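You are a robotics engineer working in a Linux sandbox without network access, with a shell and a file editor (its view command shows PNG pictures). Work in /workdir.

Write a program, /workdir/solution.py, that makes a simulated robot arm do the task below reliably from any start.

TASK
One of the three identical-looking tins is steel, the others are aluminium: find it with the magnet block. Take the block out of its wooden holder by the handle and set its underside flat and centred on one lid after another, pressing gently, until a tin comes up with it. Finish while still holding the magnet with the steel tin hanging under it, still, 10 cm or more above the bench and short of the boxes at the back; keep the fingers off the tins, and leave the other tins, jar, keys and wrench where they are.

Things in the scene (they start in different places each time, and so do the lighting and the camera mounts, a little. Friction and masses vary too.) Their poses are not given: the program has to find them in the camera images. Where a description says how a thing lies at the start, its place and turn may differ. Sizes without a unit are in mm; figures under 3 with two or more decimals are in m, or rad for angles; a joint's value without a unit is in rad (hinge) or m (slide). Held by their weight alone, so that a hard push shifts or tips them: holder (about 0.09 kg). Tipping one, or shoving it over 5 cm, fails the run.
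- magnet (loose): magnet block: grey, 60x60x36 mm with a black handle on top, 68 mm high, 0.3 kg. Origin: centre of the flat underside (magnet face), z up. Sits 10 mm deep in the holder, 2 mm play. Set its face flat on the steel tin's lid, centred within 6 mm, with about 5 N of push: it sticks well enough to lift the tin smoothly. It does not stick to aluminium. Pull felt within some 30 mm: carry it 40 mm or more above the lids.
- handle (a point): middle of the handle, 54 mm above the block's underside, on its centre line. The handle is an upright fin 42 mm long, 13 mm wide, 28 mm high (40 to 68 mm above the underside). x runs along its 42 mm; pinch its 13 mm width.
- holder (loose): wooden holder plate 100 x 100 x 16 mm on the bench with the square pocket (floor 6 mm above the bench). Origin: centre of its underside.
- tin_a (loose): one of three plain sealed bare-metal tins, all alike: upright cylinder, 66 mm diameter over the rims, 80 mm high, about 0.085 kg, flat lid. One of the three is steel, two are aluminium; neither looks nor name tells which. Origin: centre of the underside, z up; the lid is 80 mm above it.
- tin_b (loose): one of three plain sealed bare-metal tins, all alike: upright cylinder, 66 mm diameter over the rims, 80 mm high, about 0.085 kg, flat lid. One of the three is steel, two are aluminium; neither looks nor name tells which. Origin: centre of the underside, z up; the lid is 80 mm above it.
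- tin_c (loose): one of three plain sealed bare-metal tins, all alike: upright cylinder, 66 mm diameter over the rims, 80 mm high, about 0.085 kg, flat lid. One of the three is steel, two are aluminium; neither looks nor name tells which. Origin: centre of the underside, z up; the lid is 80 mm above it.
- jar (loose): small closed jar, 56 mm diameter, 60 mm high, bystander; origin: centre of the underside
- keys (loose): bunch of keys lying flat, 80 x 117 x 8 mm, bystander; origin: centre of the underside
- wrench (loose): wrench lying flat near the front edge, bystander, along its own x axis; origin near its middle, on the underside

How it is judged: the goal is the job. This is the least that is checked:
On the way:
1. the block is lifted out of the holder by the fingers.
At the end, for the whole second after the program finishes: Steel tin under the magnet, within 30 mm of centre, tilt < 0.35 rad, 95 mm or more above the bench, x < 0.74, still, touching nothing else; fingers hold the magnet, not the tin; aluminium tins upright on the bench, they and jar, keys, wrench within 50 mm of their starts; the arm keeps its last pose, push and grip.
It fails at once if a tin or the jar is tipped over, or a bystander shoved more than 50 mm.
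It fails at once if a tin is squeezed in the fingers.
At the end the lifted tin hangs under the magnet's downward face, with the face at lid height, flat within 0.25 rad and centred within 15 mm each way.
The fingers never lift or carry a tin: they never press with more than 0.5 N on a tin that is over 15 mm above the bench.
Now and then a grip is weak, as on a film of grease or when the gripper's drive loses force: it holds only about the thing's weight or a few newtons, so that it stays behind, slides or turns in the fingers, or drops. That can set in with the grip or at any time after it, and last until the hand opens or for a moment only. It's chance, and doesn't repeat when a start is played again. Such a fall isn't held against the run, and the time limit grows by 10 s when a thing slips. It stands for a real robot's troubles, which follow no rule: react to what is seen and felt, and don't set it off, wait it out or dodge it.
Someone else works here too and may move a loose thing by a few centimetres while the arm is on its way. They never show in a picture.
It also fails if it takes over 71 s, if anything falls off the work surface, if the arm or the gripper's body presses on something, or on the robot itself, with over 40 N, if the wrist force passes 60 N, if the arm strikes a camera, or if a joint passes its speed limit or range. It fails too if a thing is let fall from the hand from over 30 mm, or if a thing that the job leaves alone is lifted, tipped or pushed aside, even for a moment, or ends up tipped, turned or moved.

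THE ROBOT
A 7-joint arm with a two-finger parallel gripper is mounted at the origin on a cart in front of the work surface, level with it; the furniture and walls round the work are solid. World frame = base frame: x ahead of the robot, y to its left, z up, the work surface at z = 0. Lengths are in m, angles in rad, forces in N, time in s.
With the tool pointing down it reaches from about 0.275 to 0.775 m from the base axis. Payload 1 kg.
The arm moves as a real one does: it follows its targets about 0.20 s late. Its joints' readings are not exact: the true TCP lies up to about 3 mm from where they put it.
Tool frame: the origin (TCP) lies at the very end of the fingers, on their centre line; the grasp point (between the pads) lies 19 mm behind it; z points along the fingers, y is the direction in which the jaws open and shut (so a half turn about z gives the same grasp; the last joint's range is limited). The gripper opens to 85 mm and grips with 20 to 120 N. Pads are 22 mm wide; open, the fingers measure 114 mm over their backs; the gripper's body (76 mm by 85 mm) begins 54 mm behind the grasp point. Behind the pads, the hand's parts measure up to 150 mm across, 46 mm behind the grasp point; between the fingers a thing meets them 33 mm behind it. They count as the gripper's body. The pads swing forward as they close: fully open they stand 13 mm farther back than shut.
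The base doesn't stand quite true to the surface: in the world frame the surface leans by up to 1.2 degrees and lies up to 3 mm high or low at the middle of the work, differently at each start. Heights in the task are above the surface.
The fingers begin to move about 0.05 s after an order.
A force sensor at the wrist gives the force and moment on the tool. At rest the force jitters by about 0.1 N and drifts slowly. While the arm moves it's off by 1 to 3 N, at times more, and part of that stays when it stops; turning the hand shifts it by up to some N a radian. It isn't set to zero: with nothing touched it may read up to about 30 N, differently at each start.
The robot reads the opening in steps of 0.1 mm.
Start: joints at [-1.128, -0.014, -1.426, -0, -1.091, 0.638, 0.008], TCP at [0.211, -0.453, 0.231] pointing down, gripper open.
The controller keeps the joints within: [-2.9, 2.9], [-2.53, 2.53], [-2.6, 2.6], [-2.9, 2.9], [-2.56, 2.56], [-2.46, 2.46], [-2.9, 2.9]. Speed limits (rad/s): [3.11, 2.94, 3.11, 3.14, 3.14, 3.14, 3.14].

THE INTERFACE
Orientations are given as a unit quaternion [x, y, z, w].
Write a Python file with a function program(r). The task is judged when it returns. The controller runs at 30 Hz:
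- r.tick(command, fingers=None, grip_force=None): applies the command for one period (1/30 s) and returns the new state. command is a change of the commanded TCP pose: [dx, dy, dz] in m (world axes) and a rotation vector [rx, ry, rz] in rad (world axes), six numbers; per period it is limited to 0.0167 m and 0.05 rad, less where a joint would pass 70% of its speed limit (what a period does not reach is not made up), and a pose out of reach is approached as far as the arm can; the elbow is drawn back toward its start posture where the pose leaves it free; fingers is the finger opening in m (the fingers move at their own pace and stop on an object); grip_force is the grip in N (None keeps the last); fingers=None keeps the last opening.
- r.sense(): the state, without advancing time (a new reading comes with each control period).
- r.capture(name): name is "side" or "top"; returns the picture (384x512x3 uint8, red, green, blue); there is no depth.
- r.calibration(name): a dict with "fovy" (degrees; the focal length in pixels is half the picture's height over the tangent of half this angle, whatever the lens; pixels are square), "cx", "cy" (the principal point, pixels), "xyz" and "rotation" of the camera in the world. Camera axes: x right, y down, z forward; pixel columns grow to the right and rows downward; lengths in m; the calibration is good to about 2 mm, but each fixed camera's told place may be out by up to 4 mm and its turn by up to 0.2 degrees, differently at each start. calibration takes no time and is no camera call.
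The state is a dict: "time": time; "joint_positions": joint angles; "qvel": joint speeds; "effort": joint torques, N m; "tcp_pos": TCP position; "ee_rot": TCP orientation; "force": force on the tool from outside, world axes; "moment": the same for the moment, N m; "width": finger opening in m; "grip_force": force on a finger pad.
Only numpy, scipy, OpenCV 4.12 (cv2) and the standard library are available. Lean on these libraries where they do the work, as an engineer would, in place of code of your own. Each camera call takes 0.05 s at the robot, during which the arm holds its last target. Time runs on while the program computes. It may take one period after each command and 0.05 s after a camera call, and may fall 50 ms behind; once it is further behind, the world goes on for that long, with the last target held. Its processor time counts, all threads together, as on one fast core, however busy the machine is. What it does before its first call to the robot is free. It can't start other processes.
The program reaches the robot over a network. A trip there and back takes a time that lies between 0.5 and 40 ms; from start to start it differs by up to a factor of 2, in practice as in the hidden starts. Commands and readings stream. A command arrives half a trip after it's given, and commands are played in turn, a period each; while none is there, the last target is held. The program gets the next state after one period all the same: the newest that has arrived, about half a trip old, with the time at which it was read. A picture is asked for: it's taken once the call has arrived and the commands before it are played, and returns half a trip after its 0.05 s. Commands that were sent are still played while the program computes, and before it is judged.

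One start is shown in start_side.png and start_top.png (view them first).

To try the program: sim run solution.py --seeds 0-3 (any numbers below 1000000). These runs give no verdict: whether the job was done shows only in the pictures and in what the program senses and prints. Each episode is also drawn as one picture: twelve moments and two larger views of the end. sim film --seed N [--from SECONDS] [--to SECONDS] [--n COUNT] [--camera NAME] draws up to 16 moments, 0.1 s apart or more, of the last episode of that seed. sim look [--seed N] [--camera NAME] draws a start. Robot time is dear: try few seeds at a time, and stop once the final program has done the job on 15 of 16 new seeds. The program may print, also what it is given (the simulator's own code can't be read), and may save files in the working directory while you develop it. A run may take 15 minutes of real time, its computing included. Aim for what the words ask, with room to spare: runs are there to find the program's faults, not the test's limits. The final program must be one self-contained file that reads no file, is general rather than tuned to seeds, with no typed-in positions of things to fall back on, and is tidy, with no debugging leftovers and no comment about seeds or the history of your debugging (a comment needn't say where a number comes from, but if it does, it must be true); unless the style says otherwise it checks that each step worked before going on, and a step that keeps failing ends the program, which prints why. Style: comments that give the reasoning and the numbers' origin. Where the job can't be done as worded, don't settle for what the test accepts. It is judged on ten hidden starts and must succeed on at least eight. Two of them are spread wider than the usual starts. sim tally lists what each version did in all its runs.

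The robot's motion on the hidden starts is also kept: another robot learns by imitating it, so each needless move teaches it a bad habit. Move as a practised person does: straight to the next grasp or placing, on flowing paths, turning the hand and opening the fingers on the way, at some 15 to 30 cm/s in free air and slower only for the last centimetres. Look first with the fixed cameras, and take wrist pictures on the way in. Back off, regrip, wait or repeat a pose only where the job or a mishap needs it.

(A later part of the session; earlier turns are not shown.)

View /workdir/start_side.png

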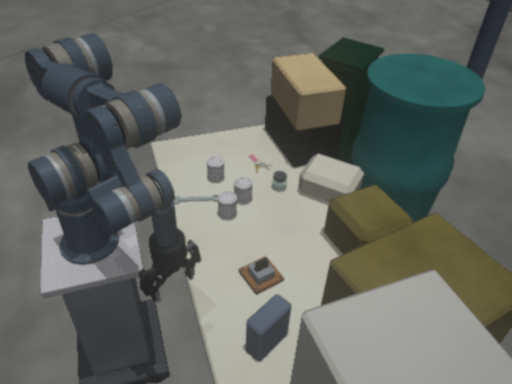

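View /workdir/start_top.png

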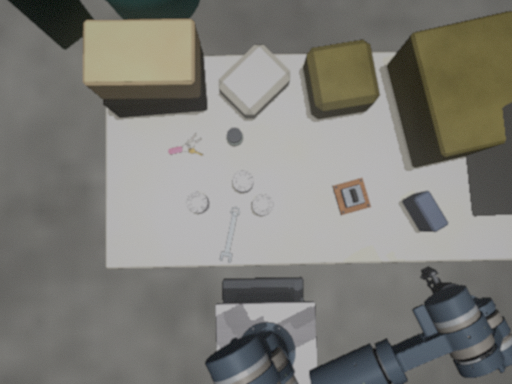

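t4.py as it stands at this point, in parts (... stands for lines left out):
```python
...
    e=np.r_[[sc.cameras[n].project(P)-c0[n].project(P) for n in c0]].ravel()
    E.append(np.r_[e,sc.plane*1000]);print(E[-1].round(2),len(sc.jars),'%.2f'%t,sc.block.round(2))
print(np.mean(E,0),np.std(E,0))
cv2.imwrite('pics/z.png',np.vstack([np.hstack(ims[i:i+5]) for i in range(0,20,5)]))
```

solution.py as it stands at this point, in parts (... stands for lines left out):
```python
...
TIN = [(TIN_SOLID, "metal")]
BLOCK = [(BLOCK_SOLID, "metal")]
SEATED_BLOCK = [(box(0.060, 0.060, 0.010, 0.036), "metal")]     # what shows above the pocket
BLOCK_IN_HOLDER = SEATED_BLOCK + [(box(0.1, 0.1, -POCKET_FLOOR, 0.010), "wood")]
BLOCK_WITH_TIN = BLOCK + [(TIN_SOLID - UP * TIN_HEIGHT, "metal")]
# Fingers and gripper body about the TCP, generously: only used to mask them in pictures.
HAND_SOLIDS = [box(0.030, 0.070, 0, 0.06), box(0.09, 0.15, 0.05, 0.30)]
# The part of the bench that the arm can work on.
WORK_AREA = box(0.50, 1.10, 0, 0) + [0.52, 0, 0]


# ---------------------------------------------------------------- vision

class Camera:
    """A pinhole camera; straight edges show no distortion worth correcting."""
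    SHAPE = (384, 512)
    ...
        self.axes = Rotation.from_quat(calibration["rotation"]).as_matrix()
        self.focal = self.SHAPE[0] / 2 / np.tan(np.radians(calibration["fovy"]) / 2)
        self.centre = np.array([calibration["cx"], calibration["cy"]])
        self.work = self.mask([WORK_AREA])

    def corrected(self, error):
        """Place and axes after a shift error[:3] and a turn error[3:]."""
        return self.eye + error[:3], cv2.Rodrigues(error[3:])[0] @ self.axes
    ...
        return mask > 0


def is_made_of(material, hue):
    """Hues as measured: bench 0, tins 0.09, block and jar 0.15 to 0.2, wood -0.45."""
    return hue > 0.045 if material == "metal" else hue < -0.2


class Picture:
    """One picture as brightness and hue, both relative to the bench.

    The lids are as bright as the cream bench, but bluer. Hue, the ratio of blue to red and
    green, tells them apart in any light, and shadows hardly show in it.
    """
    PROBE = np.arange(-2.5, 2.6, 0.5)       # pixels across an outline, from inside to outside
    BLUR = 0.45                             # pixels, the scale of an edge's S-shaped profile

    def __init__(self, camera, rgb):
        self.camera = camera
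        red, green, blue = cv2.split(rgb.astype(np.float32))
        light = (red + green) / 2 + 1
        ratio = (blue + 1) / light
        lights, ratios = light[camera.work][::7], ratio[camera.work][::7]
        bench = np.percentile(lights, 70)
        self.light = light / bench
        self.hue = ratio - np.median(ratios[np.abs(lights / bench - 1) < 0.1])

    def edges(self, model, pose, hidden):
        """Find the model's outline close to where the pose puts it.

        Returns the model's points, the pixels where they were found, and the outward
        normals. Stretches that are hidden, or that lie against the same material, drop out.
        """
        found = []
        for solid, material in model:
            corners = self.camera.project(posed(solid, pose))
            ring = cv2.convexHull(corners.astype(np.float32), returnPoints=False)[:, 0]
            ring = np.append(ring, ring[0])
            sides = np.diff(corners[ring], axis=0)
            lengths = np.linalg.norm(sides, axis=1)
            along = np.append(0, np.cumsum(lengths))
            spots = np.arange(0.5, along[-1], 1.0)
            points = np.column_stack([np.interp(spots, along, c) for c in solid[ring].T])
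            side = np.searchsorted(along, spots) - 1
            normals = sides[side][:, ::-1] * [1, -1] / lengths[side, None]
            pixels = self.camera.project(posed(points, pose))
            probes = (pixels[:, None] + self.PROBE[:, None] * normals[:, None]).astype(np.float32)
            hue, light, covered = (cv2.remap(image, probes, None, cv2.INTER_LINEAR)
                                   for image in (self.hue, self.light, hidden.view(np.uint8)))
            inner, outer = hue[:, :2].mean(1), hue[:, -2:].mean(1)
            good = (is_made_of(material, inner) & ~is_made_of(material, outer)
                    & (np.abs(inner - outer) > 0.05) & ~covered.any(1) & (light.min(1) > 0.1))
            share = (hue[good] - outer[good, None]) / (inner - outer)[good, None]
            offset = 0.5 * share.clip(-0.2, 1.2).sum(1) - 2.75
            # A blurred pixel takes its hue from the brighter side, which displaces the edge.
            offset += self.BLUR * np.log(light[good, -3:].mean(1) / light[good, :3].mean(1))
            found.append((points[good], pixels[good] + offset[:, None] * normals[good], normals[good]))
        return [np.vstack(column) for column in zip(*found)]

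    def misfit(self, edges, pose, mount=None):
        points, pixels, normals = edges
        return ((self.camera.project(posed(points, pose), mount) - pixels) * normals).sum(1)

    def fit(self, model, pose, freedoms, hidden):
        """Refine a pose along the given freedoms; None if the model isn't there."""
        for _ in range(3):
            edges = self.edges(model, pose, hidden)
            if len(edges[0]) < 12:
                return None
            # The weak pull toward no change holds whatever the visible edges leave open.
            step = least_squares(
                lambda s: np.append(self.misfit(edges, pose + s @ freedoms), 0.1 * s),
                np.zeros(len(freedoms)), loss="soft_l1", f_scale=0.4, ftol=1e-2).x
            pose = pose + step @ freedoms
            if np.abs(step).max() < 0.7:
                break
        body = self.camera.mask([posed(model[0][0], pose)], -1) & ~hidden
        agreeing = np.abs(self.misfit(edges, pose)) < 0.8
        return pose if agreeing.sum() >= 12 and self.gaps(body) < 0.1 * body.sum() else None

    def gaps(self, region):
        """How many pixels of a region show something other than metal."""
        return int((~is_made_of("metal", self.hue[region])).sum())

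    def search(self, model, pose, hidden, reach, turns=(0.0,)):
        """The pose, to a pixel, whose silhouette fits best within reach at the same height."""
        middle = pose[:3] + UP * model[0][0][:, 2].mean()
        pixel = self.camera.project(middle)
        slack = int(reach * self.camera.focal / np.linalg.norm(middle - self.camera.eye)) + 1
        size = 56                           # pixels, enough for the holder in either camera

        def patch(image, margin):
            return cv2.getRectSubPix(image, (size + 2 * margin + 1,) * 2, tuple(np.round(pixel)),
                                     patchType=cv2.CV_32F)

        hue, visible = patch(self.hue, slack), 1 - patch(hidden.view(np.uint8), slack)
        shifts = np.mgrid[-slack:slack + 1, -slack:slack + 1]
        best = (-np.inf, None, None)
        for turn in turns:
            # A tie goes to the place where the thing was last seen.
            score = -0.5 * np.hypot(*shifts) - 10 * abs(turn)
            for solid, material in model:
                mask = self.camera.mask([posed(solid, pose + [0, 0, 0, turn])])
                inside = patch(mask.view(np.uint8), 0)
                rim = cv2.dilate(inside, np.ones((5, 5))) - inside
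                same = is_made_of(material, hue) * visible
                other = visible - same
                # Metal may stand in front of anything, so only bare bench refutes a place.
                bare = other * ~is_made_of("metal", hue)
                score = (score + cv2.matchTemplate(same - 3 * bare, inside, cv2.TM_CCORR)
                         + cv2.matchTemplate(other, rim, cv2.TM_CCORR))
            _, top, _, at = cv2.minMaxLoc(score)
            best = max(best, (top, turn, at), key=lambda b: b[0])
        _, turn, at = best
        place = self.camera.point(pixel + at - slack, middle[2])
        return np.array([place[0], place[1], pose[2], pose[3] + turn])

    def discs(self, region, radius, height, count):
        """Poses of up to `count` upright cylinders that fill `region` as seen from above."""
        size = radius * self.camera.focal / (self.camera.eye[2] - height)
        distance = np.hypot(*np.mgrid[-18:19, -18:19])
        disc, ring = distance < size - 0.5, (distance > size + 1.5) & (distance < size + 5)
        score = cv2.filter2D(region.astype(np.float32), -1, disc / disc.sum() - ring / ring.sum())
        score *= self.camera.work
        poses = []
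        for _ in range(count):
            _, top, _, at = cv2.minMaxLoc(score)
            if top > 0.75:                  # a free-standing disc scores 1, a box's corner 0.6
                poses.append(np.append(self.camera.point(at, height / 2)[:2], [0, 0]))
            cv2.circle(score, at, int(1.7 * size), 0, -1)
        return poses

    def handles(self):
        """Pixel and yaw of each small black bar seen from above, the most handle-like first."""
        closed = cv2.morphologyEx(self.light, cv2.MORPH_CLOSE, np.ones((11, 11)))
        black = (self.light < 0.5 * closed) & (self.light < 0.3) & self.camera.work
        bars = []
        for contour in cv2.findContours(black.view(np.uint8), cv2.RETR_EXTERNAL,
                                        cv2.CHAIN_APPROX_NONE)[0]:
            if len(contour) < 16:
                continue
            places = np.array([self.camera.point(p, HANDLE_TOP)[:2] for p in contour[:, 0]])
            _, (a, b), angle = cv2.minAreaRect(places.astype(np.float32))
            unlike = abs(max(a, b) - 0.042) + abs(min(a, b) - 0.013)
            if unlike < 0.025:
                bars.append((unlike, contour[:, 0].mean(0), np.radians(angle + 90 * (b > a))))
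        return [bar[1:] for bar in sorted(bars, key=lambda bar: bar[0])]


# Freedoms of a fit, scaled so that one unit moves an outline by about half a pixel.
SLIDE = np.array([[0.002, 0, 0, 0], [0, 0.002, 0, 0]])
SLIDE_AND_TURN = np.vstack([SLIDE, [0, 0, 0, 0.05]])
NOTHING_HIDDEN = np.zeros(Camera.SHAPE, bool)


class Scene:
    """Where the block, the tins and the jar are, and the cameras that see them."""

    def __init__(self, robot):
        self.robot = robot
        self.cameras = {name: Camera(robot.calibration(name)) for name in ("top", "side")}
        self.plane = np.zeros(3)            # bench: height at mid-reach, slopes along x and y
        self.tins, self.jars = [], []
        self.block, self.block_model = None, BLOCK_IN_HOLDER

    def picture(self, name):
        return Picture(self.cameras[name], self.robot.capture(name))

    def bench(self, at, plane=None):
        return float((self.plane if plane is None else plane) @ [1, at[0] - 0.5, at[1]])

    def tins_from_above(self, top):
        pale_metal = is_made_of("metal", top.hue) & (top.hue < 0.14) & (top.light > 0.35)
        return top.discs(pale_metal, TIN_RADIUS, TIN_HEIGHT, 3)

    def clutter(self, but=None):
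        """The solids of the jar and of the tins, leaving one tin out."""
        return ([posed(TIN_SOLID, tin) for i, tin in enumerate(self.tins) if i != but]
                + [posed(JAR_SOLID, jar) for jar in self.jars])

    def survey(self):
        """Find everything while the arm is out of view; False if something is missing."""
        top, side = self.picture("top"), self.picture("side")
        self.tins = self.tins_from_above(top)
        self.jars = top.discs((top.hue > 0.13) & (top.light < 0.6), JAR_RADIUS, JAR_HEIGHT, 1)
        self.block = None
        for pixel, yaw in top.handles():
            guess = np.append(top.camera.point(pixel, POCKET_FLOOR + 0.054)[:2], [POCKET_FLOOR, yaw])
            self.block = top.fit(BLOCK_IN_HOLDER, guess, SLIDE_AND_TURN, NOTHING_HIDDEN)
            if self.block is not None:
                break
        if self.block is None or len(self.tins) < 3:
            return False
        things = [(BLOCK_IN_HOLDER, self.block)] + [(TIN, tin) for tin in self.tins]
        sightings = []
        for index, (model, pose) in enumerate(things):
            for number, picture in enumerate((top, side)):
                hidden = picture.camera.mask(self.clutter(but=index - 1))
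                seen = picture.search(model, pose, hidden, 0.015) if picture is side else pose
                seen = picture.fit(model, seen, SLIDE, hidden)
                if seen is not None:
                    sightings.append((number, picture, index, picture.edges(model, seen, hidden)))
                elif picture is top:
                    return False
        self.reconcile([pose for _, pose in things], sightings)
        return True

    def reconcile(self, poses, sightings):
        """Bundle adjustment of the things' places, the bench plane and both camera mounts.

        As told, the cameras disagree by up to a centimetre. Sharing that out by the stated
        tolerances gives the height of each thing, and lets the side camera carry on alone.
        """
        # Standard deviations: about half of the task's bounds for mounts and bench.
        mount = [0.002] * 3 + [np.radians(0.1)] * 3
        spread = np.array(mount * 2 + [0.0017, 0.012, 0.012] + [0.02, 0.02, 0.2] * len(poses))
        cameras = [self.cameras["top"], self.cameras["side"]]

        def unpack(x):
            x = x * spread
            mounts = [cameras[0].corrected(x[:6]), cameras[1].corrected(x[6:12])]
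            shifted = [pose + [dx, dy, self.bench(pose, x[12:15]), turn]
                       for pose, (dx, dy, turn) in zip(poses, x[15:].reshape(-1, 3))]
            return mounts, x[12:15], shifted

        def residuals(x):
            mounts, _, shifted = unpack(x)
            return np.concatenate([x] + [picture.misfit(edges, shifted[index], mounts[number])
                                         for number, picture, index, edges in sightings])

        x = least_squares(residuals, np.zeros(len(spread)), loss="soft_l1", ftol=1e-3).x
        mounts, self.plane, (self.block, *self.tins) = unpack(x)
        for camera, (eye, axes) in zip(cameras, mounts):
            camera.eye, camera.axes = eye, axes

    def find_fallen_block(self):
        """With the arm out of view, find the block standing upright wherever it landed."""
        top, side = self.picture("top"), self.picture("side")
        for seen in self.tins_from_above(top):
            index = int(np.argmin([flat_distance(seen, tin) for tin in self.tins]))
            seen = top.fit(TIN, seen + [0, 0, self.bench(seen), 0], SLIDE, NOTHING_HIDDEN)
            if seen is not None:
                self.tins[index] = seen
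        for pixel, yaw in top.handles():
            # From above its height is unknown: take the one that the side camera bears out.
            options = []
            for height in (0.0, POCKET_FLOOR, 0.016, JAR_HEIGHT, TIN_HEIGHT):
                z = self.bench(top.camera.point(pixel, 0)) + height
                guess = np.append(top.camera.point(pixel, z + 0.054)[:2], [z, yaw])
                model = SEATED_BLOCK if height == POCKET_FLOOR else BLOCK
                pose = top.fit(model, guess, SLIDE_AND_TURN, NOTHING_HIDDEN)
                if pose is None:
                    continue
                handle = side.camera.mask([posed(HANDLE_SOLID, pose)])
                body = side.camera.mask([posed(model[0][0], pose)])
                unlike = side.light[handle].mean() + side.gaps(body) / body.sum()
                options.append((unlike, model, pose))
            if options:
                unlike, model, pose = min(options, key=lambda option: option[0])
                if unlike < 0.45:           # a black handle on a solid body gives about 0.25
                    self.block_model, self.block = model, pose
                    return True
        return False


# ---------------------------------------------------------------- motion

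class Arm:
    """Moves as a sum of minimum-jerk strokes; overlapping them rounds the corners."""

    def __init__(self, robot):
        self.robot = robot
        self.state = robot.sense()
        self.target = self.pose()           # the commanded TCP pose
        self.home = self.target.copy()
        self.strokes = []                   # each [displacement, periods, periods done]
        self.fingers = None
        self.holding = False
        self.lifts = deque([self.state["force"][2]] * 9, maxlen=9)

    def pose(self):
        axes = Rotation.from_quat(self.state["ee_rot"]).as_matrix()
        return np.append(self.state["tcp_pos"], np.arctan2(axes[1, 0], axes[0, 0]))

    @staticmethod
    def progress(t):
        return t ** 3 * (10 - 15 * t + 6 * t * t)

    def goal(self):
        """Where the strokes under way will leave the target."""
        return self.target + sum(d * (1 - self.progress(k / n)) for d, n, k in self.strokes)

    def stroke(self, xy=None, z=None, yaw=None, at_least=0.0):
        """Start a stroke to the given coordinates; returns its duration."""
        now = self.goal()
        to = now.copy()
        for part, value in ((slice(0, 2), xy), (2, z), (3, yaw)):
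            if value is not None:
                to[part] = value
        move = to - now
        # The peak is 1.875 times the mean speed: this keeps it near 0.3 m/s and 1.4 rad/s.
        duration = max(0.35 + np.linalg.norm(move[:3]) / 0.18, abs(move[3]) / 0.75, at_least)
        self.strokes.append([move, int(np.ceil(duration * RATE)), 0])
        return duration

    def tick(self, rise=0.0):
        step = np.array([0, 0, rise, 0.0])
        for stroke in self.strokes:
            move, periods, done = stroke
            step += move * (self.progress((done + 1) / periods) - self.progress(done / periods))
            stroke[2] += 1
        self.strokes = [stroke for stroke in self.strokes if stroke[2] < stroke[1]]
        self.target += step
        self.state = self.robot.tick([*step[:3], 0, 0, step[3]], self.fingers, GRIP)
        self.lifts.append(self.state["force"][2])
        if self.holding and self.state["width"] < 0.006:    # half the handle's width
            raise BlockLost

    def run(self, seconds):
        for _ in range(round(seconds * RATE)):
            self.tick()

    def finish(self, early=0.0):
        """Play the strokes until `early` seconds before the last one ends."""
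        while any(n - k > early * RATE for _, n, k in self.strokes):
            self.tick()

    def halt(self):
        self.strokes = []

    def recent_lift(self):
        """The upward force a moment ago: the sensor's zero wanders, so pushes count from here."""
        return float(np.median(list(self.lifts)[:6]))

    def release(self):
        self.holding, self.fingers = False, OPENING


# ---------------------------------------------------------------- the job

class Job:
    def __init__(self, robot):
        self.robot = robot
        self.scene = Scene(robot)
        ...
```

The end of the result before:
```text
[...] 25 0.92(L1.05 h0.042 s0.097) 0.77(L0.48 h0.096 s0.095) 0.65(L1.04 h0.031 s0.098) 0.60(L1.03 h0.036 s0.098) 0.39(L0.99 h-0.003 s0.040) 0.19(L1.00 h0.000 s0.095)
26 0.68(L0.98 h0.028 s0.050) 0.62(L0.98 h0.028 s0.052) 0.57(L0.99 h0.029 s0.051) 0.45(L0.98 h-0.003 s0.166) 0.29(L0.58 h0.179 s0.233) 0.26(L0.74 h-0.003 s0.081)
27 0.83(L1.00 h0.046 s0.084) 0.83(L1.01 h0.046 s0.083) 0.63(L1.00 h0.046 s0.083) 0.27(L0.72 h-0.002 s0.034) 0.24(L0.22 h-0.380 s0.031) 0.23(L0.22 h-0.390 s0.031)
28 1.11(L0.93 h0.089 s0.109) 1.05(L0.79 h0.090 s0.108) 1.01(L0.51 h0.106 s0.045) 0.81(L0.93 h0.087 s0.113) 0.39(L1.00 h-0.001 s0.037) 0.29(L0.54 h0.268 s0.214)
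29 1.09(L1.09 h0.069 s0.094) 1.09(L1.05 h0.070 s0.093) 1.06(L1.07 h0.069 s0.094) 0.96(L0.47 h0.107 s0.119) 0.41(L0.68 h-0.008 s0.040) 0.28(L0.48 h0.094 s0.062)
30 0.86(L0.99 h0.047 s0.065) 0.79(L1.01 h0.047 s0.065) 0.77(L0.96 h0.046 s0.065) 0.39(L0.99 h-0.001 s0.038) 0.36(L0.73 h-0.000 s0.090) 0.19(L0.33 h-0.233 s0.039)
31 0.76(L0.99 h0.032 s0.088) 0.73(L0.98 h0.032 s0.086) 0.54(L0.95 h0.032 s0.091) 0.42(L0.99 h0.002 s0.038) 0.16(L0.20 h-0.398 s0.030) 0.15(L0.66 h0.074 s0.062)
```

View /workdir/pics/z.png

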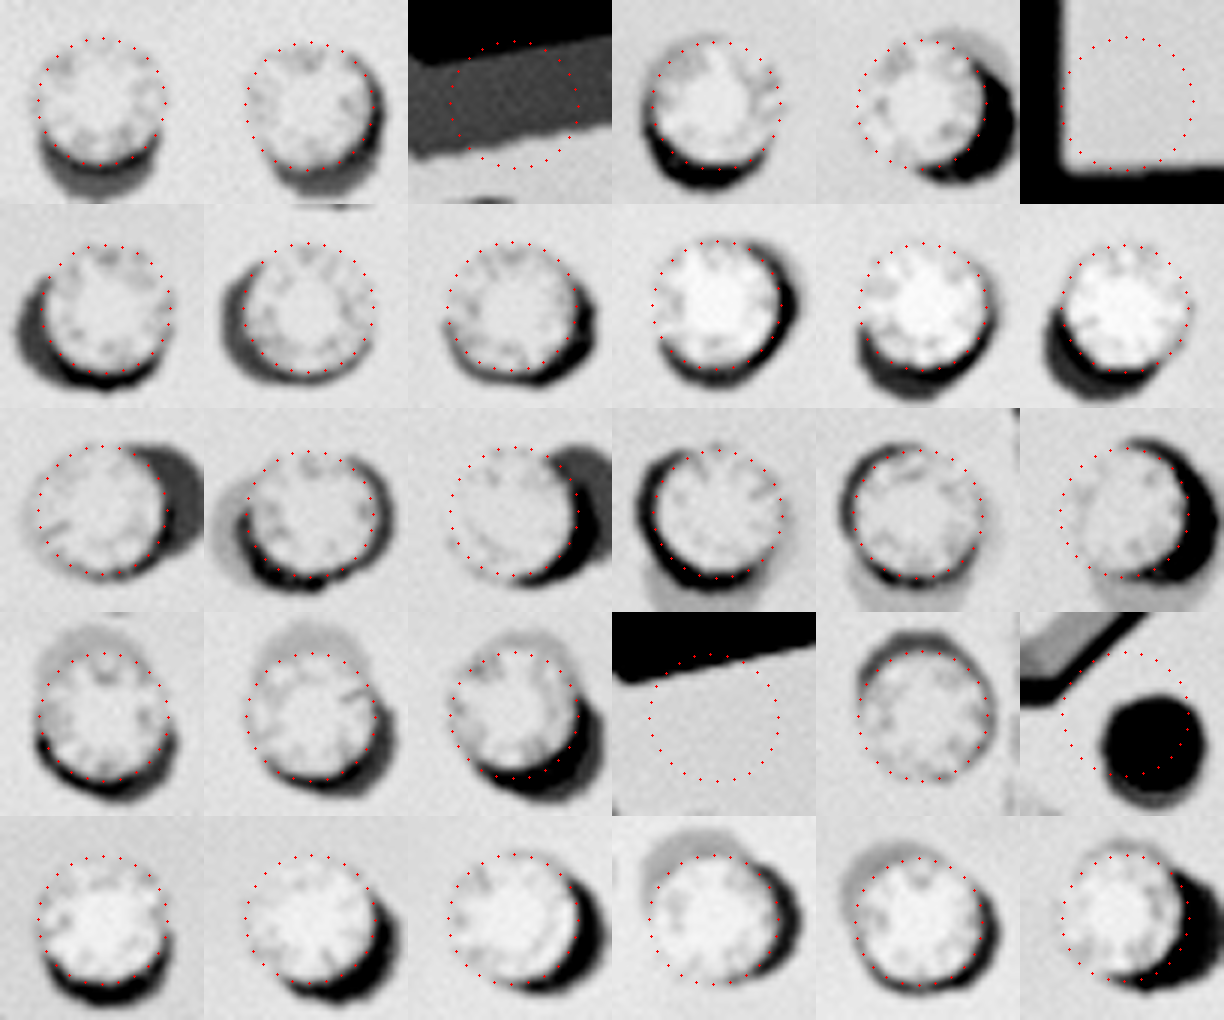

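```bash
cd /workdir; python3 - <<'E'
s=open('solution.py').read()
a=s.index('def is_made_of(');b=s.index('# ---------------------------------------------------------------- motion')
new='''class Picture:
    """One picture as brightness and hue, both relative to the bench.

    The lids are as bright as the cream bench, but bluer. Hue, the ratio of blue to red and
    green, tells them apart, and shadows hardly show in it. As measured it is 0 for the bench,
    0.05 to 0.12 for a tin from the side, more for the block, and about -0.4 for the holder.
    """
    PROBE = np.arange(-2.5, 2.6, 0.5)       # pixels across an outline, from inside to outside
    BLUR = 0.45                             # pixels, the scale of an edge's S-shaped profile
    WOOD_HUE = -0.15

    def __init__(self, camera, rgb):
        self.camera = camera
        red, green, blue = cv2.split(rgb.astype(np.float32))
        light = (red + green) / 2 + 1
        ratio = (blue + 1) / light
        lights, ratios = light[camera.work][::7], ratio[camera.work][::7]
        bench = np.percentile(lights, 70)
        self.light = light / bench
        self.hue = ratio - np.median(ratios[np.abs(lights / bench - 1) < 0.1])
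        self.smooth_hue = cv2.GaussianBlur(self.hue, (3, 3), 0.7)

    def is_made_of(self, material, hue):
        return hue > self.camera.metal_hue if material == "metal" else hue < self.WOOD_HUE

    def gaps(self, region):
        """How many pixels of a region show something other than metal."""
        return int((~self.is_made_of("metal", self.smooth_hue[region])).sum())

    def edges(self, model, pose, hidden):
        """Find the model's outline close to where the pose puts it.

        Returns the model's points, the pixels where they were found, and the outward
        normals. Stretches that are hidden, or that lie against the same material, drop out.
        """
        found = []
        for solid, material in model:
            corners = self.camera.project(posed(solid, pose))
            ring = cv2.convexHull(corners.astype(np.float32), returnPoints=False)[:, 0]
            ring = np.append(ring, ring[0])
            sides = np.diff(corners[ring], axis=0)
            lengths = np.linalg.norm(sides, axis=1)
            along = np.append(0, np.cumsum(lengths))
            spots = np.arange(0.5, along[-1], 1.0)
            points = np.column_stack([np.interp(spots, along, c) for c in solid[ring].T])
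            side = np.searchsorted(along, spots) - 1
            normals = sides[side][:, ::-1] * [1, -1] / lengths[side, None]
            pixels = self.camera.project(posed(points, pose))
            probes = (pixels[:, None] + self.PROBE[:, None] * normals[:, None]).astype(np.float32)
            hue, light, covered = (cv2.remap(image, probes, None, cv2.INTER_LINEAR)
                                   for image in (self.hue, self.light, hidden.view(np.uint8)))
            inner, outer = hue[:, :2].mean(1), hue[:, -2:].mean(1)
            good = (self.is_made_of(material, inner) & ~self.is_made_of(material, outer)
                    & (np.abs(inner - outer) > self.camera.metal_hue)
                    & ~covered.any(1) & (light.min(1) > 0.1))       # black has no steady hue
            share = (hue[good] - outer[good, None]) / (inner - outer)[good, None]
            offset = 0.5 * share.clip(-0.2, 1.2).sum(1) - 2.75
            # A blurred pixel takes its hue from the brighter side, which displaces the edge.
            offset += self.BLUR * np.log(light[good, -3:].mean(1) / light[good, :3].mean(1))
            found.append((points[good], pixels[good] + offset[:, None] * normals[good], normals[good]))
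        return [np.vstack(column) for column in zip(*found)]

    def misfit(self, edges, pose):
        points, pixels, normals = edges
        return ((self.camera.project(posed(points, pose)) - pixels) * normals).sum(1)

    def support(self, model, pose, hidden):
        """The normals of the stretches of outline that the picture bears out."""
        edges = self.edges(model, pose, hidden)
        return edges[2][np.abs(self.misfit(edges, pose)) < 0.8]

    def fit(self, model, pose, freedoms, hidden):
        """Refine a pose along the given freedoms; None if the model isn't there."""
        for _ in range(3):
            edges = self.edges(model, pose, hidden)
            if len(edges[0]) < MIN_OUTLINE:
                return None
            # The weak pull toward no change holds whatever the visible edges leave open.
            step = least_squares(
                lambda s: np.append(self.misfit(edges, pose + s @ freedoms), 0.1 * s),
                np.zeros(len(freedoms)), loss="soft_l1", f_scale=0.4, ftol=1e-2).x
            pose = pose + step @ freedoms
            if np.abs(step).max() < 0.7:
                break
        body = self.camera.mask([posed(s, pose) for s, material in model if material == "metal"], -1)
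        body &= ~hidden
        solid = self.gaps(body) <= 0.12 * body.sum()
        return pose if solid and (np.abs(self.misfit(edges, pose)) < 0.8).sum() >= MIN_OUTLINE else None

    def search(self, model, pose, hidden, reach, turns=(0.0,)):
        """The pose, to a pixel, whose silhouette fits best within reach at the same height."""
        middle = middle_of(model, pose)
        pixel = self.camera.project(middle)
        slack = int(reach * self.camera.focal / np.linalg.norm(middle - self.camera.eye)) + 1
        size = 57                           # pixels, enough for the holder in either camera

        def patch(image, margin):
            return cv2.getRectSubPix(image, (size + 2 * margin,) * 2, tuple(np.round(pixel)),
                                     patchType=cv2.CV_32F)

        hue, visible = patch(self.smooth_hue, slack), 1 - patch(hidden.view(np.uint8), slack)
        shifts = np.mgrid[-slack:slack + 1, -slack:slack + 1]
        options = []
        for turn in turns:
            # A tie goes to the place where the thing was last seen.
            score = -0.5 * np.hypot(*shifts) - 10 * abs(turn)
            for solid, material in model:
                mask = self.camera.mask([posed(solid, pose + [0, 0, 0, turn])])
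                inside = patch(mask.view(np.uint8), 0)
                rim = cv2.dilate(inside, np.ones((5, 5))) - inside
                same = self.is_made_of(material, hue) * visible
                other = visible - same
                # Metal may stand in front of anything, so only what isn't metal refutes a place.
                bare = other * ~self.is_made_of("metal", hue)
                score = (score + cv2.matchTemplate(same - 3 * bare, inside, cv2.TM_CCORR)
                         + cv2.matchTemplate(other, rim, cv2.TM_CCORR))
            _, best, _, at = cv2.minMaxLoc(score)
            options.append((best, turn, at))
        _, turn, at = max(options)
        place = self.camera.point(pixel + at - slack, middle[2])
        return np.array([place[0], place[1], pose[2], pose[3] + turn])

    def rims(self, image, faint, radius, height):
        """From above: for each pixel, the share of a circle round it across which `image` falls.

        Slopes well over `faint` a pixel all count alike, so no one strong edge makes a circle.
        """
        size = radius * self.camera.focal / (self.camera.eye[2] - height)
        y, x = np.mgrid[-14:15, -14:15]
        ring = np.exp(-(np.hypot(x, y) - size) ** 2)
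        ring /= ring.sum() * size
        dx, dy = (cv2.Sobel(image, cv2.CV_32F, i, 1 - i, scale=1 / (8 * faint)) for i in (1, 0))
        slope = np.sqrt(dx * dx + dy * dy + 1)
        return -cv2.filter2D(dx / slope, -1, ring * x) - cv2.filter2D(dy / slope, -1, ring * y)

    def handles(self):
        """From above: pixel and yaw of the few most handle-like dark bars."""
        left, top, width, height = cv2.boundingRect(self.camera.work.view(np.uint8))
        window = np.s_[max(top - 12, 0):top + height + 12, max(left - 12, 0):left + width + 12]
        shade = np.log(self.light[window] + 0.1)
        scale = (self.camera.eye[2] - HANDLE_TOP) / self.camera.focal
        offsets = np.stack(np.mgrid[-11:12, -11:12][::-1], -1) * scale @ self.camera.axes[:2, :2].T
        yaws = np.arange(12) * np.pi / 12
        scores = []
        for yaw in yaws:
            along, across = (offsets @ axis for axis in ([np.cos(yaw), np.sin(yaw)],
                                                         [-np.sin(yaw), np.cos(yaw)]))
            strips = [(np.abs(along) < 0.020) & (np.abs(across - aside) < 0.006)
                      for aside in (0, -0.020, 0.020)]
            bar, *flanks = (cv2.filter2D(shade, -1, strip / strip.sum()) for strip in strips)
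            scores.append(np.minimum(*flanks) - bar)        # darker than both flanks: not an edge
        best, turn = np.zeros((2, *Camera.SHAPE), np.float32)
        best[window], turn[window] = np.max(scores, 0), yaws[np.argmax(scores, 0)]
        return [(pixel, float(turn[round(pixel[1]), round(pixel[0])]))
                for _, pixel in peaks(best * self.camera.work, 4)]


def peaks(score, count):
    """Value and sub-pixel place of the highest peaks, about a tin's width apart or more."""
    left, found = score.copy(), []
    for _ in range(count):
        _, value, _, (u, v) = cv2.minMaxLoc(left)
        if value <= 0:
            break
        near = cv2.getRectSubPix(score, (3, 3), (u, v))
        shift = [(a - c) / (2 * min(a - 2 * b + c, -1e-9)) for a, b, c in (near[1], near[:, 1])]
        found.append((value, np.array([u, v]) + np.clip(shift, -0.5, 0.5)))
        cv2.circle(left, (u, v), 19, 0, -1)
    return found


class Scene:
    """Where the block, the tins and the jar are, and the cameras that see them."""

    def __init__(self, robot):
        self.robot = robot
        self.cameras = {name: Camera(robot.calibration(name)) for name in ("top", "side")}
        self.plane = np.zeros(3)            # bench: height at mid-reach, slopes along x and y
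        self.tins, self.jar = [], None
        self.block, self.block_model = None, BLOCK_IN_HOLDER

    def picture(self, name):
        return Picture(self.cameras[name], self.robot.capture(name))

    def bench(self, at, plane=None):
        return float((self.plane if plane is None else plane) @ [1, at[0] - 0.5, at[1]])

    def standing(self, camera, pixel, height, yaw=0.0):
        """Pose on the bench of a thing whose point at this height shows at this pixel."""
        z = self.bench(camera.point(pixel, height))
        return np.append(camera.point(pixel, z + height)[:2], [z, yaw])

    def clutter(self, but=None):
        """The solids of the jar and of the tins, leaving one tin out."""
        tins = [posed(TIN_SOLID, tin) for i, tin in enumerate(self.tins) if i != but]
        return tins + [posed(JAR_SOLID, self.jar)]

    def find_holder(self, top):
        for pixel, yaw in top.handles():
            guess = self.standing(top.camera, pixel, POCKET_FLOOR + 0.054, yaw)
            guess[2] += POCKET_FLOOR
            pose = top.fit(HOLDER, top.search(HOLDER, guess, NOTHING_HIDDEN, 0.01, (-0.2, 0, 0.2)),
                           SLIDE_AND_TURN, NOTHING_HIDDEN)
            # Its outline is some 130 pixels long; the olive boxes match 2 sides at most.
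            if pose is not None and len(top.support(HOLDER, pose, NOTHING_HIDDEN)) > 80:
                return pose
        return None

    def find_tins(self, top, side):
        """Up to three tins: round rims from above that are tin-shaped metal from the side.

        In strong light the top camera sees bench and lids alike as white, and only part of
        each rim is left; the side camera always has the tins' walls to go by.
        """
        walls = side.smooth_hue * (side.smooth_hue < 0.2)           # the arm is bluer still
        walls = cv2.erode(walls, cv2.getStructuringElement(cv2.MORPH_ELLIPSE, (11, 17)))
        walls = cv2.dilate(walls, np.ones((7, 7)))                  # the cameras' disagreement
        corners = WORK_AREA[::2]
        warp = cv2.getPerspectiveTransform(
            side.camera.project(corners + UP * TIN_HEIGHT / 2).astype(np.float32),
            top.camera.project(corners + UP * TIN_HEIGHT).astype(np.float32))
        walled = cv2.warpPerspective(walls, warp, Camera.SHAPE[::-1]) > 0.015
        free = top.camera.work & ~top.camera.mask([posed(BLOCK_SOLID, self.block),
                                                   posed(JAR_SOLID, self.jar)], 6)
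        rims = (top.rims(top.hue, 0.012, TIN_RADIUS, TIN_HEIGHT)
                + 0.7 * top.rims(top.light, 0.04, TIN_RADIUS, TIN_HEIGHT))
        options = []
        for rim, pixel in peaks(rims * (walled & free), 8):
            tin = self.standing(top.camera, pixel, TIN_HEIGHT)
            seen = side.fit(TIN, side.search(TIN, tin, NOTHING_HIDDEN, 0.012), SLIDE, NOTHING_HIDDEN)
            if seen is not None:
                options.append((rim * len(side.support(TIN, seen, NOTHING_HIDDEN)), tin))
                DBG.append((round(rim,2),len(side.support(TIN, seen, NOTHING_HIDDEN)),round(flat_distance(seen,tin)*1000)))
            else: DBG.append((round(rim,2),None))
        return [tin for _, tin in sorted(options, key=lambda option: -option[0])[:3]]

    def refine_from_above(self, top, tin):
        """A tin's pose by its whole outline if that shows in hue, else None."""
        hue = np.median(top.hue[top.camera.mask([posed(TIN_SOLID, tin)], -2)])
        if hue < 0.03:
            return None
        top.camera.metal_hue = hue / 2
        return top.fit(TIN, top.search(TIN, tin, NOTHING_HIDDEN, 0.01), SLIDE, NOTHING_HIDDEN)

    def survey(self):
        """Find everything while the arm is out of view; False if something is missing."""
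        top, side = self.picture("top"), self.picture("side")
        self.block = self.find_holder(top)
        if self.block is None:
            return False
        # The jar is known by its dark lid, a little narrower than its body.
        lids = top.rims(-top.light, 0.04, 0.9 * JAR_RADIUS, JAR_HEIGHT)
        lids *= top.camera.work & ~top.camera.mask([posed(HOLDER[0][0], self.block)])
        self.jar = self.standing(top.camera, peaks(lids, 1)[0][1], JAR_HEIGHT)
        self.tins = self.find_tins(top, side)
        if len(self.tins) < 3:
            return False
        walls = side.camera.mask([posed(TIN_SOLID, tin) for tin in self.tins], -3)
        side.camera.metal_hue = 0.45 * np.median(side.hue[walls])

        # A sighting: camera, thing, a point of the thing as that camera places it, and the
        # directions in the picture in which it is pinned down, one for each pixel of outline.
        sightings = [(0, 0, self.block[:3], top.support(HOLDER, self.block, NOTHING_HIDDEN))]
        for index, tin in enumerate(self.tins):
            seen = self.refine_from_above(top, tin)
            if seen is None:                # a part of a rim is worth about 16 pixels
                sightings.append((0, 1 + index, tin[:3] + UP * TIN_HEIGHT, np.tile(np.eye(2), (8, 1))))
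            else:
                sightings.append((0, 1 + index, middle_of(TIN, seen), top.support(TIN, seen, NOTHING_HIDDEN)))
        for index, (model, pose) in enumerate([(BLOCK_IN_HOLDER, self.block)]
                                              + [(TIN, tin) for tin in self.tins]):
            seen = side.fit(model, side.search(model, pose, NOTHING_HIDDEN, 0.012), SLIDE, NOTHING_HIDDEN)
            if seen is not None:
                sightings.append((1, index, middle_of(model, seen), side.support(model, seen, NOTHING_HIDDEN)))
        self.reconcile(sightings)
        return True

    def reconcile(self, sightings):
        """Bundle adjustment of the things' places, the bench plane and both camera mounts.

        As told, the cameras disagree by up to a centimetre. Sharing that out by the stated
        tolerances gives the height of each thing, and lets the side camera carry on alone.
        """
        poses = [self.block] + self.tins
        cameras = [self.cameras["top"], self.cameras["side"]]
        # Standard deviations: about half of the task's bounds for the mounts and the bench.
        mount = [0.002] * 3 + [np.radians(0.1)] * 3
        spread = np.array(mount * 2 + [0.0017, 0.012, 0.012] + [0.05, 0.05] * len(poses))

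        def unpack(x):
            x = x * spread
            mounts = [cameras[0].corrected(x[:6]), cameras[1].corrected(x[6:12])]
            shifted = [pose + [dx, dy, self.bench(pose, x[12:15]), 0]
                       for pose, (dx, dy) in zip(poses, x[15:].reshape(-1, 2))]
            return mounts, x[12:15], shifted

        def residuals(x):
            mounts, _, shifted = unpack(x)
            rows = [x]
            for number, index, point, normals in sightings:
                camera = cameras[number]
                moved = np.append(shifted[index][:2], point[2] + shifted[index][2] - poses[index][2])
                rows.append(normals @ (camera.project(moved, mounts[number]) - camera.project(point)))
            return np.concatenate(rows)

        x = least_squares(residuals, np.zeros(len(spread)), method="lm", ftol=1e-3).x
        DBG.append(('cost',round(float((residuals(x)[len(x):]**2).sum()),1),round(float(x@x),1),len(sightings)))
        mounts, self.plane, (self.block, *self.tins) = unpack(x)
        for camera, (eye, axes) in zip(cameras, mounts):
            camera.eye, camera.axes = eye, axes

    def find_fallen_block(self):
        """With the arm out of view, find the block standing upright wherever it landed."""
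        top, side = self.picture("top"), self.picture("side")
        options = []
        for pixel, yaw in top.handles():
            # From above its height is unknown: take the one that the side camera bears out.
            for height in (0.0, POCKET_FLOOR, 0.016, JAR_HEIGHT, TIN_HEIGHT):
                guess = self.standing(top.camera, pixel, height + 0.054, yaw)
                guess[2] += height
                model = SEATED_BLOCK if height == POCKET_FLOOR else BLOCK
                pose = side.fit(model, guess, SLIDE_AND_TURN, NOTHING_HIDDEN)
                if pose is None or flat_distance(pose, guess) > 0.008:
                    continue
                handle = side.camera.mask([posed(HANDLE_SOLID, pose)], -1)
                body = side.camera.mask([posed(BLOCK_SOLID, pose)]) & ~handle
                if np.median(side.light[handle]) < 0.75 * np.median(side.light[body]):
                    options.append((flat_distance(pose, guess), model, pose))
        if options:
            _, self.block_model, self.block = min(options, key=lambda option: option[0])
        return bool(options)


'''
s=s[:a]+new+s[b:]
s=s.replace('''        self.work = self.mask([WORK_AREA])
''','''        self.work = self.mask([WORK_AREA])
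        self.metal_hue = 0.028              # half the palest tin's, until the tins' own is known
''')
s=s.replace('''BLOCK_IN_HOLDER = SEATED_BLOCK + [(box(0.1, 0.1, -POCKET_FLOOR, 0.010), "wood")]''','''HOLDER = [(box(0.1, 0.1, -POCKET_FLOOR, 0.010), "wood")]        # about the block's origin
BLOCK_IN_HOLDER = SEATED_BLOCK + HOLDER''')
s=s.replace('''WORK_AREA = box(0.50, 1.10, 0, 0) + [0.52, 0, 0]
''','''WORK_AREA = box(0.44, 1.04, 0, 0) + [0.52, 0, 0]
DBG=[]

def middle_of(model, pose):
    return pose[:3] + UP * model[0][0][:, 2].mean()
''')
s=s.replace('''class Camera:''','''# Freedoms of a fit, scaled so that one unit moves an outline by about half a pixel.
SLIDE = np.array([[0.002, 0, 0, 0], [0, 0.002, 0, 0]])
SLIDE_AND_TURN = np.vstack([SLIDE, [0, 0, 0, 0.05]])
MIN_OUTLINE = 12            # pixels of outline, of 60 to 90, below which a fit means nothing
NOTHING_HIDDEN = np.zeros((384, 512), bool)


class Camera:''')
open('solution.py','w').write(s)
E
cat > t4.py <<'E'
from t3 import *
import sys
E=[];ims=[];B=[]
for i,f in enumerate(sorted(glob.glob('data/g_*'))):
    d=pickle.load(open(f,'rb'));k=0
    sc=Scene(R({n:d[n][k] for n in('top','side')},{n:d[n+'_cal'] for n in('top','side')}))
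    c0={n:Camera(d[n+'_cal']) for n in('top','side')};S.DBG.clear()
    t0=time.time();ok=sc.survey();t=time.time()-t0
    im=d['top'][0][...,::-1].copy()
    if ok:
        for so in sc.clutter()+[posed(HANDLE_SOLID,sc.block)]:
            cv2.polylines(im,[cv2.convexHull((sc.cameras['top'].project(so)*16).astype(np.int32))],True,(0,0,255),1,16,4)
    ims.append(im[90:290,100:420])
    if not ok: print(i,'FAIL',len(sc.tins),sc.block,S.DBG);continue
    P=np.array([sc.block[:3]]+[t[:3] for t in sc.tins]).mean(0)
    e=np.r_[[sc.cameras[n].project(P)-c0[n].project(P) for n in c0]].ravel()
    E.append(np.r_[e,sc.plane*1000]);print(i,E[-1].round(1),'%.2f'%t,S.DBG)
    sd=sc.picture('side')
    for t in sc.tins:
        ed=sd.edges(TIN,t,NOTHING_HIDDEN);m=sd.misfit(ed,t);n=ed[2]
        B.append([np.median(m[k]) if k.sum()>4 else np.nan for k in(n[:,0]<-.8,n[:,0]>.8,n[:,1]<-.6,n[:,1]>.6)])
print(np.mean(E,0),np.std(E,0));print('L R T B',np.nanmean(B,0),np.nanstd(B,0))
ims+=[ims[0]*0]*(-len(ims)%6)
cv2.imwrite('pics/z.png',np.vstack([np.hstack(ims[i:i+6]) for i in range(0,len(ims),6)]))
E
OMP_NUM_THREADS=1 python3 t4.py
```

View /workdir/pics/z.png

```text
0 [ -1.3   1.1   0.9   0.7  -0.5 -11.9   0.6] 0.64 [(0.75, 86, 11), (0.75, 81, 10), (0.69, 74, 11), (0.25, 43, 37), (0.18, None), (0.16, None), (0.13, None), (0.1, None), ('cost', 2.5, 5.4, 8)]
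1 [ 0.3 -0.7 -1.  -0.1  0.2 -3.7  9.3] 0.65 [(1.16, 60, 8), (1.14, 89, 5), (1.04, 56, 9), (0.15, None), (0.13, None), (0.09, None), (0.06, None), (0.05, None), ('cost', 3.6, 2.6, 8)]
2 [-0.1  0.   0.5  0.6 -0.2  0.5 -8.9] 0.61 [(0.86, 67, 4), (0.77, 78, 4), (0.74, 61, 8), (0.18, None), (0.11, None), (0.08, None), (0.06, None), (0.05, None), ('cost', 6.2, 2.3, 7)]
3 [ 0.5 -0.2 -0.7 -0.6  0.4 10.9 12.5] 0.54 [(0.95, 78, 5), (0.84, 81, 9), (0.79, 75, 15), (0.36, None), (0.15, None), (0.1, None), (0.02, 36, 33), (0.01, None), ('cost', 7.5, 4.0, 8)]
4 [  1.3  -0.2   2.1  -0.3   0.9  46.6 -50. ] 0.53 [(0.3, 83, 10), (0.25, 65, 15), (0.19, 65, 46), (0.19, 59, 12), (0.13, None), (0.09, None), (0.07, None), (0.05, None), ('cost', 647.8, 62.5, 8)]
5 [-0.3  0.7  0.2 -0.4  0.1  2.7  6.2] 0.58 [(0.55, 81, 5), (0.55, 55, 6), (0.41, 79, 3), (0.28, 18, 27), (0.27, None), (0.23, None), (0.2, 15, 28), (0.14, None), ('cost', 3.0, 2.2, 7)]
6 [-0.4  0.1 -0.5 -0.9  0.3 -4.6 24.1] 0.50 [(0.92, 86, 2), (0.73, 70, 6), (0.63, 73, 16), (0.23, None), (0.12, None), (0.06, None), (0.03, None), (0.02, None), ('cost', 2.6, 7.1, 8)]
7 [ 0.5 -0.7 -0.7 -0.2  0.2  9.2  6.9] 0.50 [(0.75, 69, 8), (0.73, 59, 5), (0.67, 72, 12), (0.27, None), (0.19, None), (0.09, None), (0.05, None), (0.04, None), ('cost', 2.6, 2.2, 7)]
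8 [ 0.5 -0.4 -0.6 -0.7  0.4 -7.8  7.2] 0.55 [(1.1, 88, 5), (0.85, 77, 14), (0.84, 73, 11), (0.32, 12, 19), (0.29, None), (0.16, None), (0.12, None), (0.06, None), ('cost', 0.5, 2.1, 7)]
9 [ 0.5 -1.6 -1.7  0.   0.2 -2.3 -8.1] 0.58 [(0.84, 68, 9), (0.81, 51, 12), (0.76, 67, 12), (0.28, None), (0.24, 34, 25), (0.21, None), (0.19, 23, 29), (0.17, None), ('cost', 3.4, 6.2, 7)]
10 [-0.6  0.2  0.5  0.7 -0.5  2.9  1.6] 0.57 [(0.92, 48, 6), (0.86, 86, 7), (0.85, 70, 8), (0.3, None), (0.22, None), (0.22, None), (0.19, 35, 19), (0.18, None), ('cost', 2.2, 1.4, 7)]
11 [  0.4   0.9   0.8  -0.5   0.4   5.  -10.1] 0.60 [(1.21, 66, 11), (0.84, 84, 7), (0.79, 57, 9), (0.23, None), (0.2, 18, 33), (0.16, None), (0.15, None), (0.13, None), ('cost', 3.2, 2.8, 7)]
12 [ 0.  -0.5 -0.9  0.3  0.  13.8 -8.8] 0.60 [(0.82, 87, 1), (0.69, 62, 5), (0.68, 60, 5), (0.34, 37, 23), (0.16, 9, 10), (0.08, None), (0.07, None), (0.06, None), ('cost', 5.3, 4.8, 8)]
13 [-0.6 -0.   0.1  0.8 -0.5  3.8 -7. ] 0.59 [(0.96, 84, 7), (0.88, 53, 5), (0.77, 79, 7), (0.33, None), (0.25, 29, 25), (0.2, None), (0.12, None), (0.1, None), ('cost', 1.0, 1.6, 8)]
14 [ 0.1 -0.8 -0.7 -0.1  0.2 -3.   2.6] 0.59 [(1.15, 80, 6), (1.0, 63, 4), (0.99, 68, 6), (0.24, 36, 25), (0.12, None), (0.1, 13, 14), (0.07, None), (0.06, None), ('cost', 5.1, 1.3, 8)]
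15 [-0.9 -0.1 -0.1  0.5 -0.5  1.1 15.8] 0.54 [(0.42, 63, 4), (0.38, None), (0.33, 65, 5), (0.28, 69, 1), (0.19, None), (0.17, None), (0.14, None), (0.07, None), ('cost', 2.6, 3.0, 8)]
16 [-1.1  0.2  0.   0.8 -0.6  5.4 21. ] 0.61 [(1.0, 69, 6), (0.97, 79, 4), (0.96, 50, 3), (0.22, None), (0.2, None), (0.18, None), (0.1, None), (0.08, None), ('cost', 3.1, 6.1, 8)]
17 [  0.7   0.6   0.2  -0.4   0.4   0.  -11.8] 0.59 [(0.81, 79, 4), (0.8, 80, 5), (0.68, 86, 5), (0.25, None), (0.19, None), (0.14, 15, 19), (0.08, None), (0.07, None), ('cost', 3.2, 2.3, 8)]
18 [ 0.1 -0.4 -0.5 -0.3  0.2 14.8  8.4] 0.59 [(0.88, 77, 8), (0.81, 79, 2), (0.8, 73, 5), (0.35, None), (0.12, None), (0.09, None), (0.07, None), (0.02, None), ('cost', 0.9, 2.8, 8)]
19 [-0.6 -0.2 -0.1  0.6 -0.4 11.  11.3] 0.56 [(0.97, 90, 7), (0.94, 80, 2), (0.84, 82, 1), (0.13, None), (0.11, None), (0.06, None), (0.04, None), (0.03, None), ('cost', 0.6, 2.7, 8)]
20 [  0.7  -0.5  -0.9  -1.    0.6 -10.1  -9.6] 0.62 [(0.52, 74, 9), (0.48, 89, 7), (0.28, 62, 9), (0.17, None), (0.16, None), (0.09, 38, 43), (0.08, None), (0.03, None), ('cost', 5.7, 4.5, 8)]
21 [ 0.3  0.  -0.3 -1.1  0.5 -1.9 16. ] 0.61 [(0.65, 86, 6), (0.64, 80, 10), (0.4, 65, 18), (0.22, 66, 45), (0.12, None), (0.06, None), (0.03, 75, 45), (0.02, None), ('cost', 3.3, 3.6, 8)]
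22 [-0.9  0.1  0.   0.7 -0.5  4.7 12.9] 0.62 [(0.8, 82, 6), (0.77, 78, 4), (0.68, 75, 1), (0.33, None), (0.17, None), (0.08, None), (0.06, None), (0.03, None), ('cost', 1.8, 2.9, 8)]
23 [ 0.6  0.9  1.2 -1.1  0.6  5.9 -8.6] 0.62 [(0.52, 72, 11), (0.51, 70, 10), (0.37, 78, 14), (0.34, 58, 49), (0.21, None), (0.2, None), (0.15, None), (0.11, None), ('cost', 4.2, 5.7, 8)]
24 [ 0.2  1.6  1.7 -0.7  0.4 24.8 11. ] 0.63 [(0.31, 64, 13), (0.28, None), (0.21, 80, 16), (0.19, None), (0.17, 75, 15), (0.12, None), (0.06, 42, 39), ('cost', 3.9, 11.3, 8)]
25 [  1.2  -0.1  -0.2  -0.9   0.8  12.9 -10.4] 0.63 [(0.92, 80, 9), (0.66, 77, 9), (0.6, 69, 13), (0.22, 68, 45), (0.16, None), (0.11, 11, 16), (0.07, None), (0.06, None), ('cost', 1.1, 4.5, 8)]
26 [-0.1  0.4  0.4 -0.2  0.  -8.1  7.7] 0.58 [(0.66, 77, 3), (0.61, 59, 4), (0.55, 66, 5), (0.23, None), (0.22, None), (0.19, None), (0.18, None), (0.15, None), ('cost', 1.3, 1.3, 7)]
27 [ 0.6  0.2 -0.2 -0.7  0.6  7.7 -5. ] 0.59 [(0.83, 80, 6), (0.83, 87, 8), (0.63, 78, 9), (0.23, None), (0.1, 38, 30), (0.07, None), (0.07, None), (0.06, None), ('cost', 3.0, 2.2, 8)]
28 [-0.   1.   0.7 -0.4  0.2  2.3 10. ] 0.62 [(1.1, 88, 8), (1.05, 71, 9), (0.8, 60, 15), (0.34, None), (0.24, 28, 37), (0.23, None), (0.12, 30, 43), (0.05, None), ('cost', 0.5, 2.5, 7)]
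29 [ 0.4 -0.6 -0.8 -0.6  0.5 -8.6  4.5] 0.53 [(1.09, 41, 13), (1.09, 67, 6), (1.06, 62, 7), (0.18, None), (0.18, None), (0.17, None), (0.15, 13, 19), (0.1, None), ('cost', 2.8, 2.3, 8)]
30 [-0.9 -0.4 -0.3  0.8 -0.5  9.8 12.5] 0.50 [(0.84, 72, 6), (0.78, 83, 9), (0.76, 55, 3), (0.28, None), (0.13, None), (0.13, 18, 13), (0.12, None), (0.08, None), ('cost', 14.8, 3.9, 8)]
31 [-0.2 -1.1 -1.   0.3 -0.3  8.3  5.3] 0.47 [(0.75, 81, 7), (0.72, 84, 6), (0.55, 74, 7), (0.35, None), (0.15, None), (0.08, None), (0.07, None), (0.01, None), ('cost', 1.5, 3.0, 7)]
[ 0.0239 -0.0129 -0.0558 -0.143   0.1026  4.4434  2.1648] [ 0.6366  0.6704  0.816   0.6119  0.4339 11.0761 13.6065]
L R T B [0.3927 0.4065 0.4022 0.3436] [0.1168 0.154  0.189  0.1615]
```

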